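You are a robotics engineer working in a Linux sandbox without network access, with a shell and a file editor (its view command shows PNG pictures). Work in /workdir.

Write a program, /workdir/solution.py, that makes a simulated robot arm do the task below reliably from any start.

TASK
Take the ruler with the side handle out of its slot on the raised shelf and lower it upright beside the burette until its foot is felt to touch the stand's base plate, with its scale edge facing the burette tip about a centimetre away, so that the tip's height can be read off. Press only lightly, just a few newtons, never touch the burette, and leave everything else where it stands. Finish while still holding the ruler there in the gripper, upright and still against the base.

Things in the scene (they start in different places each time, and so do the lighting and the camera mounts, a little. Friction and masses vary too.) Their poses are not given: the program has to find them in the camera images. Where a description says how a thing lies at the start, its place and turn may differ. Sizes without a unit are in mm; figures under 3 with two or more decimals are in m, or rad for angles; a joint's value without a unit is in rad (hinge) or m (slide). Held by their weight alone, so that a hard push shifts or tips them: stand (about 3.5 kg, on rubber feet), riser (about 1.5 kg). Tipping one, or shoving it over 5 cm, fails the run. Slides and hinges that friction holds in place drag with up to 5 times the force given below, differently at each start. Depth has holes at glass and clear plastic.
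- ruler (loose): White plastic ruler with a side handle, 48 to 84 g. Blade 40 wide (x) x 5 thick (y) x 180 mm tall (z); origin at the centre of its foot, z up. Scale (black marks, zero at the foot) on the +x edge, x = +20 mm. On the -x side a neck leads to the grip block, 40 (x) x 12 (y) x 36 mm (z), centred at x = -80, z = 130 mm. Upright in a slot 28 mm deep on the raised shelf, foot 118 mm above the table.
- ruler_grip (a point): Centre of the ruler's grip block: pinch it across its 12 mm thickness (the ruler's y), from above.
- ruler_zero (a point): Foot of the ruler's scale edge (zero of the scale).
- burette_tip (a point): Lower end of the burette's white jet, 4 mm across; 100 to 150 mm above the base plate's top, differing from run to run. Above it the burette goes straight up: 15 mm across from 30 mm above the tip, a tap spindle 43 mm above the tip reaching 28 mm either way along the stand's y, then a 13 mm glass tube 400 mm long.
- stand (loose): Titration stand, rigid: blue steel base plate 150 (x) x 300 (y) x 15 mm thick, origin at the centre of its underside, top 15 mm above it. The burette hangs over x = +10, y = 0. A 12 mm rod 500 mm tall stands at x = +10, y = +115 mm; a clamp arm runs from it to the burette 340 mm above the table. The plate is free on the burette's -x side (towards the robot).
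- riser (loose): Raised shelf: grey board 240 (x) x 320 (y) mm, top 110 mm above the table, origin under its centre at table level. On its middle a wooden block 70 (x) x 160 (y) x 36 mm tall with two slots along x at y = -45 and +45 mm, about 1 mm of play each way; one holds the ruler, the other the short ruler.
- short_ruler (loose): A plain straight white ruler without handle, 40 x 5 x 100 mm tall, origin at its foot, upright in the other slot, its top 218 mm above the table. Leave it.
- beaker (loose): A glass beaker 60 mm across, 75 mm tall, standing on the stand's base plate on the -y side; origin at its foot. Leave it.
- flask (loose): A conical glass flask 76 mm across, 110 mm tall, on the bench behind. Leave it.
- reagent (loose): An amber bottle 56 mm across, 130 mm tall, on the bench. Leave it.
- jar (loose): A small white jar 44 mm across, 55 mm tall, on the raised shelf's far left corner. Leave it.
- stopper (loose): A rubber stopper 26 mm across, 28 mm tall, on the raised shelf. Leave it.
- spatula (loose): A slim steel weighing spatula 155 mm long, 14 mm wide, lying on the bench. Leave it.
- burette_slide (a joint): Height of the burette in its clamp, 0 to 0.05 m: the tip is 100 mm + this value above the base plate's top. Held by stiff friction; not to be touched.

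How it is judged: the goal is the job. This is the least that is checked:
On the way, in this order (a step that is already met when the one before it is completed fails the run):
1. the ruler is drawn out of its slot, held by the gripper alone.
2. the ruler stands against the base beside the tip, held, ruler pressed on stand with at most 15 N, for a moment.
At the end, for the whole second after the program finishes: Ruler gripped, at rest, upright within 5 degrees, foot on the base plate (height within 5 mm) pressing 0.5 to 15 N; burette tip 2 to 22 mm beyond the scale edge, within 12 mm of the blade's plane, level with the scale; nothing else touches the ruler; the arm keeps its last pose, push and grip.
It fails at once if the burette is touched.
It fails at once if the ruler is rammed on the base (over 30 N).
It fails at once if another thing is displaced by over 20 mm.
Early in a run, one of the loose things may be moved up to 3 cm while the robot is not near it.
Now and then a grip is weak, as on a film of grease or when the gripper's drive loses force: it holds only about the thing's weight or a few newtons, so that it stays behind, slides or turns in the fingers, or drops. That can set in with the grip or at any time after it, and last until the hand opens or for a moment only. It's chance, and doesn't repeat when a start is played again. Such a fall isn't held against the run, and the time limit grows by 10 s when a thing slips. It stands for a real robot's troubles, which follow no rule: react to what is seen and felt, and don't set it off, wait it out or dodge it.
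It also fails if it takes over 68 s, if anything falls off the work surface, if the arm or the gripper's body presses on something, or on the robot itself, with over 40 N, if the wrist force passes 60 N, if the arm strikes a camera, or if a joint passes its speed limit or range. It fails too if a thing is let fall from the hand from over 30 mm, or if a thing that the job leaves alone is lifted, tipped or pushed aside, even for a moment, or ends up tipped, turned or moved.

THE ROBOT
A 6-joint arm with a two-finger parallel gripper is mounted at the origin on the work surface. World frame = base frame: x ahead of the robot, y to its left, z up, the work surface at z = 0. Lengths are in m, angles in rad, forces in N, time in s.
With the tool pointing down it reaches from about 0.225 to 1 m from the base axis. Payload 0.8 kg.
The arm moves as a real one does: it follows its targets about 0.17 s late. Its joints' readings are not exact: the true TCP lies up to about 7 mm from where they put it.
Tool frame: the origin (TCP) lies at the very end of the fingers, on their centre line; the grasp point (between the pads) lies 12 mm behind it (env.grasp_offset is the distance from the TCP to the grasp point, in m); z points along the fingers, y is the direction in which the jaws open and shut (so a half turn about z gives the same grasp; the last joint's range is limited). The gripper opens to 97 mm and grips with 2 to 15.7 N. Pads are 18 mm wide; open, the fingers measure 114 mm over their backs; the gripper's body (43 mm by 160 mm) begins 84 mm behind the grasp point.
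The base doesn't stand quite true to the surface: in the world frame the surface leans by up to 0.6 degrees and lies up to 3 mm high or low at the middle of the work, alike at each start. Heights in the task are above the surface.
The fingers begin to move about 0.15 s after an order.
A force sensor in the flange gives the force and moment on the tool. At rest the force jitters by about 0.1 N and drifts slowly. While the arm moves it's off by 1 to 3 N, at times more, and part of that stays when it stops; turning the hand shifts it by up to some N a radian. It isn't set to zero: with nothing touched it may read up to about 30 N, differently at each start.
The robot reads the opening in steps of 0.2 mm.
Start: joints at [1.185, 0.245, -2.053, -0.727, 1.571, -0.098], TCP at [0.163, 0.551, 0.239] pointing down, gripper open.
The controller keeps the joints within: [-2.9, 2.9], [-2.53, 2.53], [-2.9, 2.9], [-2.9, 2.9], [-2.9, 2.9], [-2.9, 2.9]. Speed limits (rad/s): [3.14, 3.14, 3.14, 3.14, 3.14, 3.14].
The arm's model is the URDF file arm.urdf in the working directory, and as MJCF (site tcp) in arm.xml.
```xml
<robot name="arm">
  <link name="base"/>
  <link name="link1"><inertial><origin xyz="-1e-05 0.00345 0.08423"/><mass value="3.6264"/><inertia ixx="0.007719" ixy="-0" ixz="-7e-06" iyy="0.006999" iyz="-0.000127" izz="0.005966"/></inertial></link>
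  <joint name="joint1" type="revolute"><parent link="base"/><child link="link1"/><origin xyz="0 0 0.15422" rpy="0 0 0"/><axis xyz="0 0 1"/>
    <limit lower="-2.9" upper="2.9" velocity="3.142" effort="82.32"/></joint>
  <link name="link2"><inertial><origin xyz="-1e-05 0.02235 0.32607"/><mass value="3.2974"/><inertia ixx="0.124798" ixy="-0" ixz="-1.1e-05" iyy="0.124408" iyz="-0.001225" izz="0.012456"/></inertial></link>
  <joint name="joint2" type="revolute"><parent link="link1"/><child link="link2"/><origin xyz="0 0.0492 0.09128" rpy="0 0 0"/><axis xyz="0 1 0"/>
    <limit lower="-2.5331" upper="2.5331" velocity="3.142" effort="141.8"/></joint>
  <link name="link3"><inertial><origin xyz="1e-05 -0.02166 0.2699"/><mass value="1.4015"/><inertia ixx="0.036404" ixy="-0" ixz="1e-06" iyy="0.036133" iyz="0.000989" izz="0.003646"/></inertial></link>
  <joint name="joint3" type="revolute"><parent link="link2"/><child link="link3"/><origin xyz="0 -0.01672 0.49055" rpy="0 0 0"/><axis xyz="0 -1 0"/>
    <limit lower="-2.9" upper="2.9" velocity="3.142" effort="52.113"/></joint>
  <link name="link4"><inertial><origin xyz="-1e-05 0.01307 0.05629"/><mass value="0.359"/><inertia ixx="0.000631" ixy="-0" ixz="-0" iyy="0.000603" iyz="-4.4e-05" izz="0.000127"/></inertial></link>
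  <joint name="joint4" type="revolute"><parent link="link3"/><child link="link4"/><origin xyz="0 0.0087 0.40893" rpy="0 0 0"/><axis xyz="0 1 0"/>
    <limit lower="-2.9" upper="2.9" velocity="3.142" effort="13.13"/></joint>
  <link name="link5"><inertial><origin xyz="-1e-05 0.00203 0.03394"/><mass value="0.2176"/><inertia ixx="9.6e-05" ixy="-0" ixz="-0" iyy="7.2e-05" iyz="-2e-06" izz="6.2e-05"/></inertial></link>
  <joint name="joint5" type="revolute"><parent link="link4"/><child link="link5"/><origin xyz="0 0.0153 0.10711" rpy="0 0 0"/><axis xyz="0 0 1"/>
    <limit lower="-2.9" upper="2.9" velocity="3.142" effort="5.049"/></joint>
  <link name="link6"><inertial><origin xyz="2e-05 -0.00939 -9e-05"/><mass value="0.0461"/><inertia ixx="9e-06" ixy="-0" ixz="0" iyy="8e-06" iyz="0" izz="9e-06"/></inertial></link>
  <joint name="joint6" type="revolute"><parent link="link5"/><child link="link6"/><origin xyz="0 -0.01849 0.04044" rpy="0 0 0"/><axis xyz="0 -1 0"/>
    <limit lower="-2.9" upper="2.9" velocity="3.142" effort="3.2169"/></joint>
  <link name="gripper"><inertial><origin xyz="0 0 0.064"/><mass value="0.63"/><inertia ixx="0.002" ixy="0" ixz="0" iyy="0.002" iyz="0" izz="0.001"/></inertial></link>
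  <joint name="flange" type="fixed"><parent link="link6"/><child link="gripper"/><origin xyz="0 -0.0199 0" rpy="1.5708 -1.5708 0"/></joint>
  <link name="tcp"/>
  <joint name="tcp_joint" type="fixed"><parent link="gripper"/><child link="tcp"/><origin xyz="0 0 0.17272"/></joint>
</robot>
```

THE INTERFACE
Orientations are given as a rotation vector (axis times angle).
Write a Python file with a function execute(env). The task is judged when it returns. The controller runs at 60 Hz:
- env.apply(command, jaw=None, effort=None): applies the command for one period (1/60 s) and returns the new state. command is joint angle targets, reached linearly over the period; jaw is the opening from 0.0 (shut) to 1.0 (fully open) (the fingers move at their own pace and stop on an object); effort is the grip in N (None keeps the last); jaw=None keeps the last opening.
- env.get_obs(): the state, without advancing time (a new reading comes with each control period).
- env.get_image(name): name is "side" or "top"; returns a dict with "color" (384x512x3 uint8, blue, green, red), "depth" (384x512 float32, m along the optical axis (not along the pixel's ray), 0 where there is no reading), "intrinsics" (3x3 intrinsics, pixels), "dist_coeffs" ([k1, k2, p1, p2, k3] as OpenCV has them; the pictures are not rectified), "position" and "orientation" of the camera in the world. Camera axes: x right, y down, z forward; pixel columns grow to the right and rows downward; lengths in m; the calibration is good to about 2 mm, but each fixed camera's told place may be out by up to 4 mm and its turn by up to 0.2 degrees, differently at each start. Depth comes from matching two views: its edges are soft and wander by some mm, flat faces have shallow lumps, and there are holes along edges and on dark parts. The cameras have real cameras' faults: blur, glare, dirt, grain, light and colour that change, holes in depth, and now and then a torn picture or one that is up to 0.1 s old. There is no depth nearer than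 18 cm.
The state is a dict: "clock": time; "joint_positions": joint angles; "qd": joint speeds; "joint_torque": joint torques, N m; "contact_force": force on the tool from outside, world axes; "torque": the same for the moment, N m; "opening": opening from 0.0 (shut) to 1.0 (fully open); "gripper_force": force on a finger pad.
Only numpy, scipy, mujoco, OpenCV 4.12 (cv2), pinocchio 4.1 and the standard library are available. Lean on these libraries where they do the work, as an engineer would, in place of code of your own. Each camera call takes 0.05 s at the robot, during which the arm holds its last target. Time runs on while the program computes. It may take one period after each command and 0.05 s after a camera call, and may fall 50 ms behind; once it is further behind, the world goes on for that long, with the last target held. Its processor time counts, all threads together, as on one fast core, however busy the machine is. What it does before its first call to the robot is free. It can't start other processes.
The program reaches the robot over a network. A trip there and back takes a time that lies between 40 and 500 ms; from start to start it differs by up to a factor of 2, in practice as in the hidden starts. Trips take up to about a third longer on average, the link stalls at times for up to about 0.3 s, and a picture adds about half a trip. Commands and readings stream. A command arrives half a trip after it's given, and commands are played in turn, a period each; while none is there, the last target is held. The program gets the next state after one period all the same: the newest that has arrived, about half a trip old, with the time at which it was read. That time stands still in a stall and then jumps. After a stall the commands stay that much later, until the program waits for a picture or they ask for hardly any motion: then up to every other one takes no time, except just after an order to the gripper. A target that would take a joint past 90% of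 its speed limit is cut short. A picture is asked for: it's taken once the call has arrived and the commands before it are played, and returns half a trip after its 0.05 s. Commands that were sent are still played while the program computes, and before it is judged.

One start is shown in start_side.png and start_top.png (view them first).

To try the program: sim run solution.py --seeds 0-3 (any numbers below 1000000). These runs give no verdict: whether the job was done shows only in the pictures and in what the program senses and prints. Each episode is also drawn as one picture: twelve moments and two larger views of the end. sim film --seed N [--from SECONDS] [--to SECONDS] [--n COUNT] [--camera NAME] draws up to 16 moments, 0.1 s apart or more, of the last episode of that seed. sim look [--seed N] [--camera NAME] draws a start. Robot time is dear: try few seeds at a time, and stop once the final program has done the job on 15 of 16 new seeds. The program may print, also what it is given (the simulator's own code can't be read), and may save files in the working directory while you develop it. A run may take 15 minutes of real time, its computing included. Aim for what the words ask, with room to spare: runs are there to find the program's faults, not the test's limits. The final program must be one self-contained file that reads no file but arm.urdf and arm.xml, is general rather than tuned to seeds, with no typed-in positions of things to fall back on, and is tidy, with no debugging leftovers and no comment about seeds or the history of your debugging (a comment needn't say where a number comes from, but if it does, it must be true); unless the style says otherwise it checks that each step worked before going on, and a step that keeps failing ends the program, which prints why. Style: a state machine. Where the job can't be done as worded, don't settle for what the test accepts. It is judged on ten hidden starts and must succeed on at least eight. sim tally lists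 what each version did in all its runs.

View /workdir/start_side.png

View /workdir/start_top.png

```bash
cd /workdir; ls -la; cat arm.xml; sim --help; nproc
```

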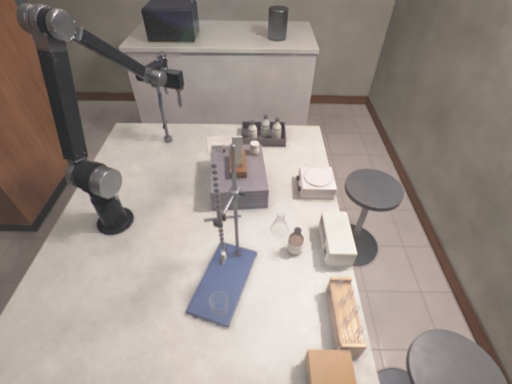

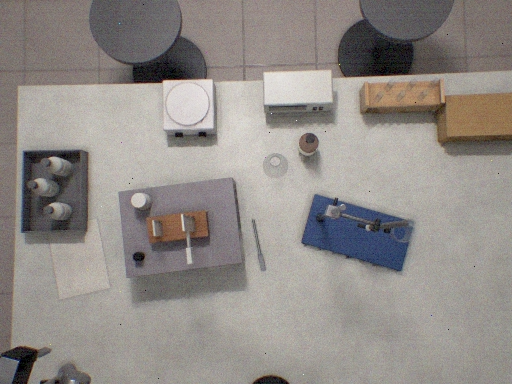

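```text
total 564
drwxr-xr-x  3 agent agent   4096 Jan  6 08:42 .
drwxr-xr-x 23 root  root    4096 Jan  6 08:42 ..
-rw-r--r--  1 agent agent   3025 Jan  1  1970 arm.urdf
-rw-r--r--  1 agent agent   2066 Jan  1  1970 arm.xml
drwxr-xr-x  2 agent agent   4096 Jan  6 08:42 pics
-rw-r--r--  1 agent agent 184891 Jan  1  1970 start_side.png
-rw-r--r--  1 agent agent 368129 Jan  1  1970 start_top.png
<mujoco model="arm">
  <compiler angle="radian" eulerseq="XYZ"/>
  <worldbody>
    <body name="link1" pos="0 0 0.15422" euler="0 0 0">
      <joint name="joint1" axis="0 0 1" range="-2.9 2.9" armature="1.65"/>
      <inertial pos="-1e-05 0.00345 0.08423" mass="3.6264" fullinertia="0.007719 0.006999 0.005966 -0 -7e-06 -0.000127"/>
      <body name="link2" pos="0 0.0492 0.09128" euler="0 0 0">
        <joint name="joint2" axis="0 1 0" range="-2.5331 2.5331" armature="4.02"/>
        <inertial pos="-1e-05 0.02235 0.32607" mass="3.2974" fullinertia="0.124798 0.124408 0.012456 -0 -1.1e-05 -0.001225"/>
        <body name="link3" pos="0 -0.01672 0.49055" euler="0 0 0">
          <joint name="joint3" axis="0 -1 0" range="-2.9 2.9" armature="0.861"/>
          <inertial pos="1e-05 -0.02166 0.2699" mass="1.4015" fullinertia="0.036404 0.036133 0.003646 -0 1e-06 0.000989"/>
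          <body name="link4" pos="0 0.0087 0.40893" euler="0 0 0">
            <joint name="joint4" axis="0 1 0" range="-2.9 2.9" armature="0.103"/>
            <inertial pos="-1e-05 0.01307 0.05629" mass="0.359" fullinertia="0.000631 0.000603 0.000127 -0 -0 -4.4e-05"/>
            <body name="link5" pos="0 0.0153 0.10711" euler="0 0 0">
              <joint name="joint5" axis="0 0 1" range="-2.9 2.9" armature="0.012"/>
              <inertial pos="-1e-05 0.00203 0.03394" mass="0.2176" fullinertia="9.6e-05 7.2e-05 6.2e-05 -0 -0 -2e-06"/>
              <body name="link6" pos="0 -0.01849 0.04044" euler="0 0 0">
                <joint name="joint6" axis="0 -1 0" range="-2.9 2.9" armature="0.00462"/>
                <inertial pos="2e-05 -0.00939 -9e-05" mass="0.0461" fullinertia="9e-06 8e-06 9e-06 -0 0 0"/>
                <body name="gripper" pos="0 -0.0199 0" euler="1.5708 -1.5708 0">
                  <inertial pos="0 0 0.064" mass="0.63" diaginertia="0.002 0.002 0.001"/>
                  <site name="tcp" pos="0 0 0.17272"/>
                </body>
              </body>
            </body>
          </body>
        </body>
      </body>
    </body>
  </worldbody>
</mujoco>usage: sim [-h] {run,look,film,tally} ...

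positional arguments:
  {run,look,film,tally}

options:
  -h, --help            show this help message and exit
4
```

```bash
cd /workdir; sim run --help; sim look --help; sim film --help; mkdir -p data; cat > grab.py <<'E'
import numpy as np, pickle, time, os
def execute(env):
    o=env.get_obs(); print(o, env.grasp_offset, [a for a in dir(env) if not a.startswith('_')])
    out=[]
    for i in range(4):
        for n in ('top','side'):
            out.append((n,env.get_image(n)))
            print(env.get_obs()['clock'])
    for n,im in out[:2]: print(n,{k:v for k,v in im.items() if k not in('color','depth')})
    k=len(os.listdir('data'))
    pickle.dump(out,open('data/g%d_%d.pkl'%(k,os.getpid()),'wb'))
E
sim run grab.py --seeds 0-0; ls data pics
```

```text
usage: sim run [-h] [--seeds SEEDS] [--film] program

positional arguments:
  program

options:
  -h, --help     show this help message and exit
  --seeds SEEDS
  --film
usage: sim look [-h] [--seed SEED] [--camera CAMERA]

options:
  -h, --help       show this help message and exit
  --seed SEED
  --camera CAMERA
usage: sim film [-h] [--seed SEED] [--from START] [--to STOP] [--n N]
                [--camera CAMERA]

options:
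  -h, --help       show this help message and exit
  --seed SEED
  --from START
  --to STOP
  --n N
  --camera CAMERA
seed 0: ran (2.32 s)
  peaks (forces smoothed over 0.04 s; joint_speed as a share of its limit): {'wrist_N': 0.02, 'joint_speed': 0.0}
  printed:
    {'clock': 0.0, 'joint_positions': array([ 1.18460061,  0.24579728, -2.05321464, -0.72615721,  1.57080395,
           -0.09840775]), 'qd': array([ 0.00063489, -0.00048465, -0.00114597, -0.00054611, -0.00049163,
           -0.00010163]), 'joint_torque': array([-2.00828340e-02, -1.84330365e+01,  7.93487497e+00, -1.53674198e+00,
           -1.23577805e-02,  1.91556305e-02]), 'contact_force': array([  8.70311476,  16.85309301, -28.23694876]), 'torque': array([ 0.44030657, -0.53091941, -0.18069292]), 'gripper_force': 0.0, 'opening': 0.9992647058823529} 0.0115 ['PlanningError', 'apply', 'get_image', 'get_obs', 'grasp_offset']
    0.1
    0.225
    0.3583
    0.4917
    0.6167
    0.7417
    0.8667
    0.9917
    top {'intrinsics': array([[480.4 ,   0.  , 265.58],
           [  0.  , 480.4 , 195.02],
           [  0.  ,   0.  ,   1.  ]]), 'dist_coeffs': array([0.0734, 0.    , 0.    , 0.    , 0.    ]), 'position': array([ 0.45460061, -0.03308977,  1.41259825]), 'orientation': array([-2.16559081,  2.17844665, -0.10527744])}
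    side {'intrinsics': array([[310.856,   0.   , 251.748],
           [  0.   , 310.816, 195.22 ],
           [  0.   ,   0.   ,   1.   ]]), 'dist_coeffs': array([-0.04981,  0.05189, -0.00034,  0.00079, -0.01515]), 'position': array([ 0.57194474, -0.84215582,  0.95600264]), 'orientation': array([-2.34869648,  0.00432447, -0.00652968])}
1 run
data:
g0_887.pkl

pics:
```

```bash
cd /workdir; rm data/*; cat > grab.py <<'E'
import numpy as np, pickle, time, os
def execute(env):
    out=[]
    for i in range(4):
        for n in ('top','side'):
            out.append((n,env.get_image(n)))
    tag='%d'%(abs(out[0][1]['position'][0])*1e6)
    print(tag, out[0][1]['position'],out[1][1]['position'],env.get_obs()['clock'])
    pickle.dump(out,open('data/g%s.pkl'%tag,'wb'))
E
sim run grab.py --seeds 0-7; ls data pics; sim look --seed 1; sim look --seed 2 --camera side
```

```text
seed 0: ran (2.32 s)
  peaks (forces smoothed over 0.04 s; joint_speed as a share of its limit): {'wrist_N': 0.02, 'joint_speed': 0.0}
  printed:
    454600 [ 0.45460061 -0.03308977  1.41259825] [ 0.57194474 -0.84215582  0.95600264] 0.9917
seed 1: ran (2.55 s)
  peaks (forces smoothed over 0.04 s; joint_speed as a share of its limit): {'wrist_N': 0.02, 'joint_speed': 0.0}
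  printed:
    439658 [ 0.43965811 -0.0233138   1.43532305] [ 0.57151192 -0.82764505  0.9702091 ] 1.2167
seed 2: ran (2.23 s)
  peaks (forces smoothed over 0.04 s; joint_speed as a share of its limit): {'wrist_N': 0.02, 'joint_speed': 0.0}
  printed:
    449346 [ 0.44934641 -0.00540767  1.4383924 ] [ 0.56731699 -0.82498517  0.99163373] 0.9083
seed 3: ran (2.33 s)
  peaks (forces smoothed over 0.04 s; joint_speed as a share of its limit): {'wrist_N': 0.02, 'joint_speed': 0.0}
  printed:
    462613 [ 0.46261396 -0.0223328   1.439641  ] [ 0.55153509 -0.82021837  0.95587599] 1.0083
seed 4: ran (2.29 s)
  peaks (forces smoothed over 0.04 s; joint_speed as a share of its limit): {'wrist_N': 0.02, 'joint_speed': 0.0}
  printed:
    440320 [ 0.4403209  -0.03613413  1.43955994] [ 0.58729477 -0.85412604  0.98458506] 0.9667
seed 5: ran (2.24 s)
  peaks (forces smoothed over 0.04 s; joint_speed as a share of its limit): {'wrist_N': 0.02, 'joint_speed': 0.0}
  printed:
    448538 [ 0.4485386  -0.01080208  1.42665891] [ 0.55565467 -0.83076799  0.97460161] 0.925
seed 6: ran (2.28 s, 0.06 s of it while the program computed)
  peaks (forces smoothed over 0.04 s; joint_speed as a share of its limit): {'wrist_N': 0.02, 'joint_speed': 0.0}
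  printed:
    476593 [ 0.47659315 -0.03730078  1.42747732] [ 0.57296379 -0.84349207  0.96768257] 0.9
seed 7: ran (2.21 s)
  peaks (forces smoothed over 0.04 s; joint_speed as a share of its limit): {'wrist_N': 0.02, 'joint_speed': 0.0}
  printed:
    436891 [ 0.43689176 -0.03165362  1.41881698] [ 0.55406976 -0.8475646   0.9752792 ] 0.8833
8 run
data:
g436891.pkl
g439658.pkl
g440320.pkl
g448538.pkl
g449346.pkl
g454600.pkl
g462613.pkl
g476593.pkl

pics:
picture: /workdir/pics/look_1.png
picture: /workdir/pics/look_2.png
```

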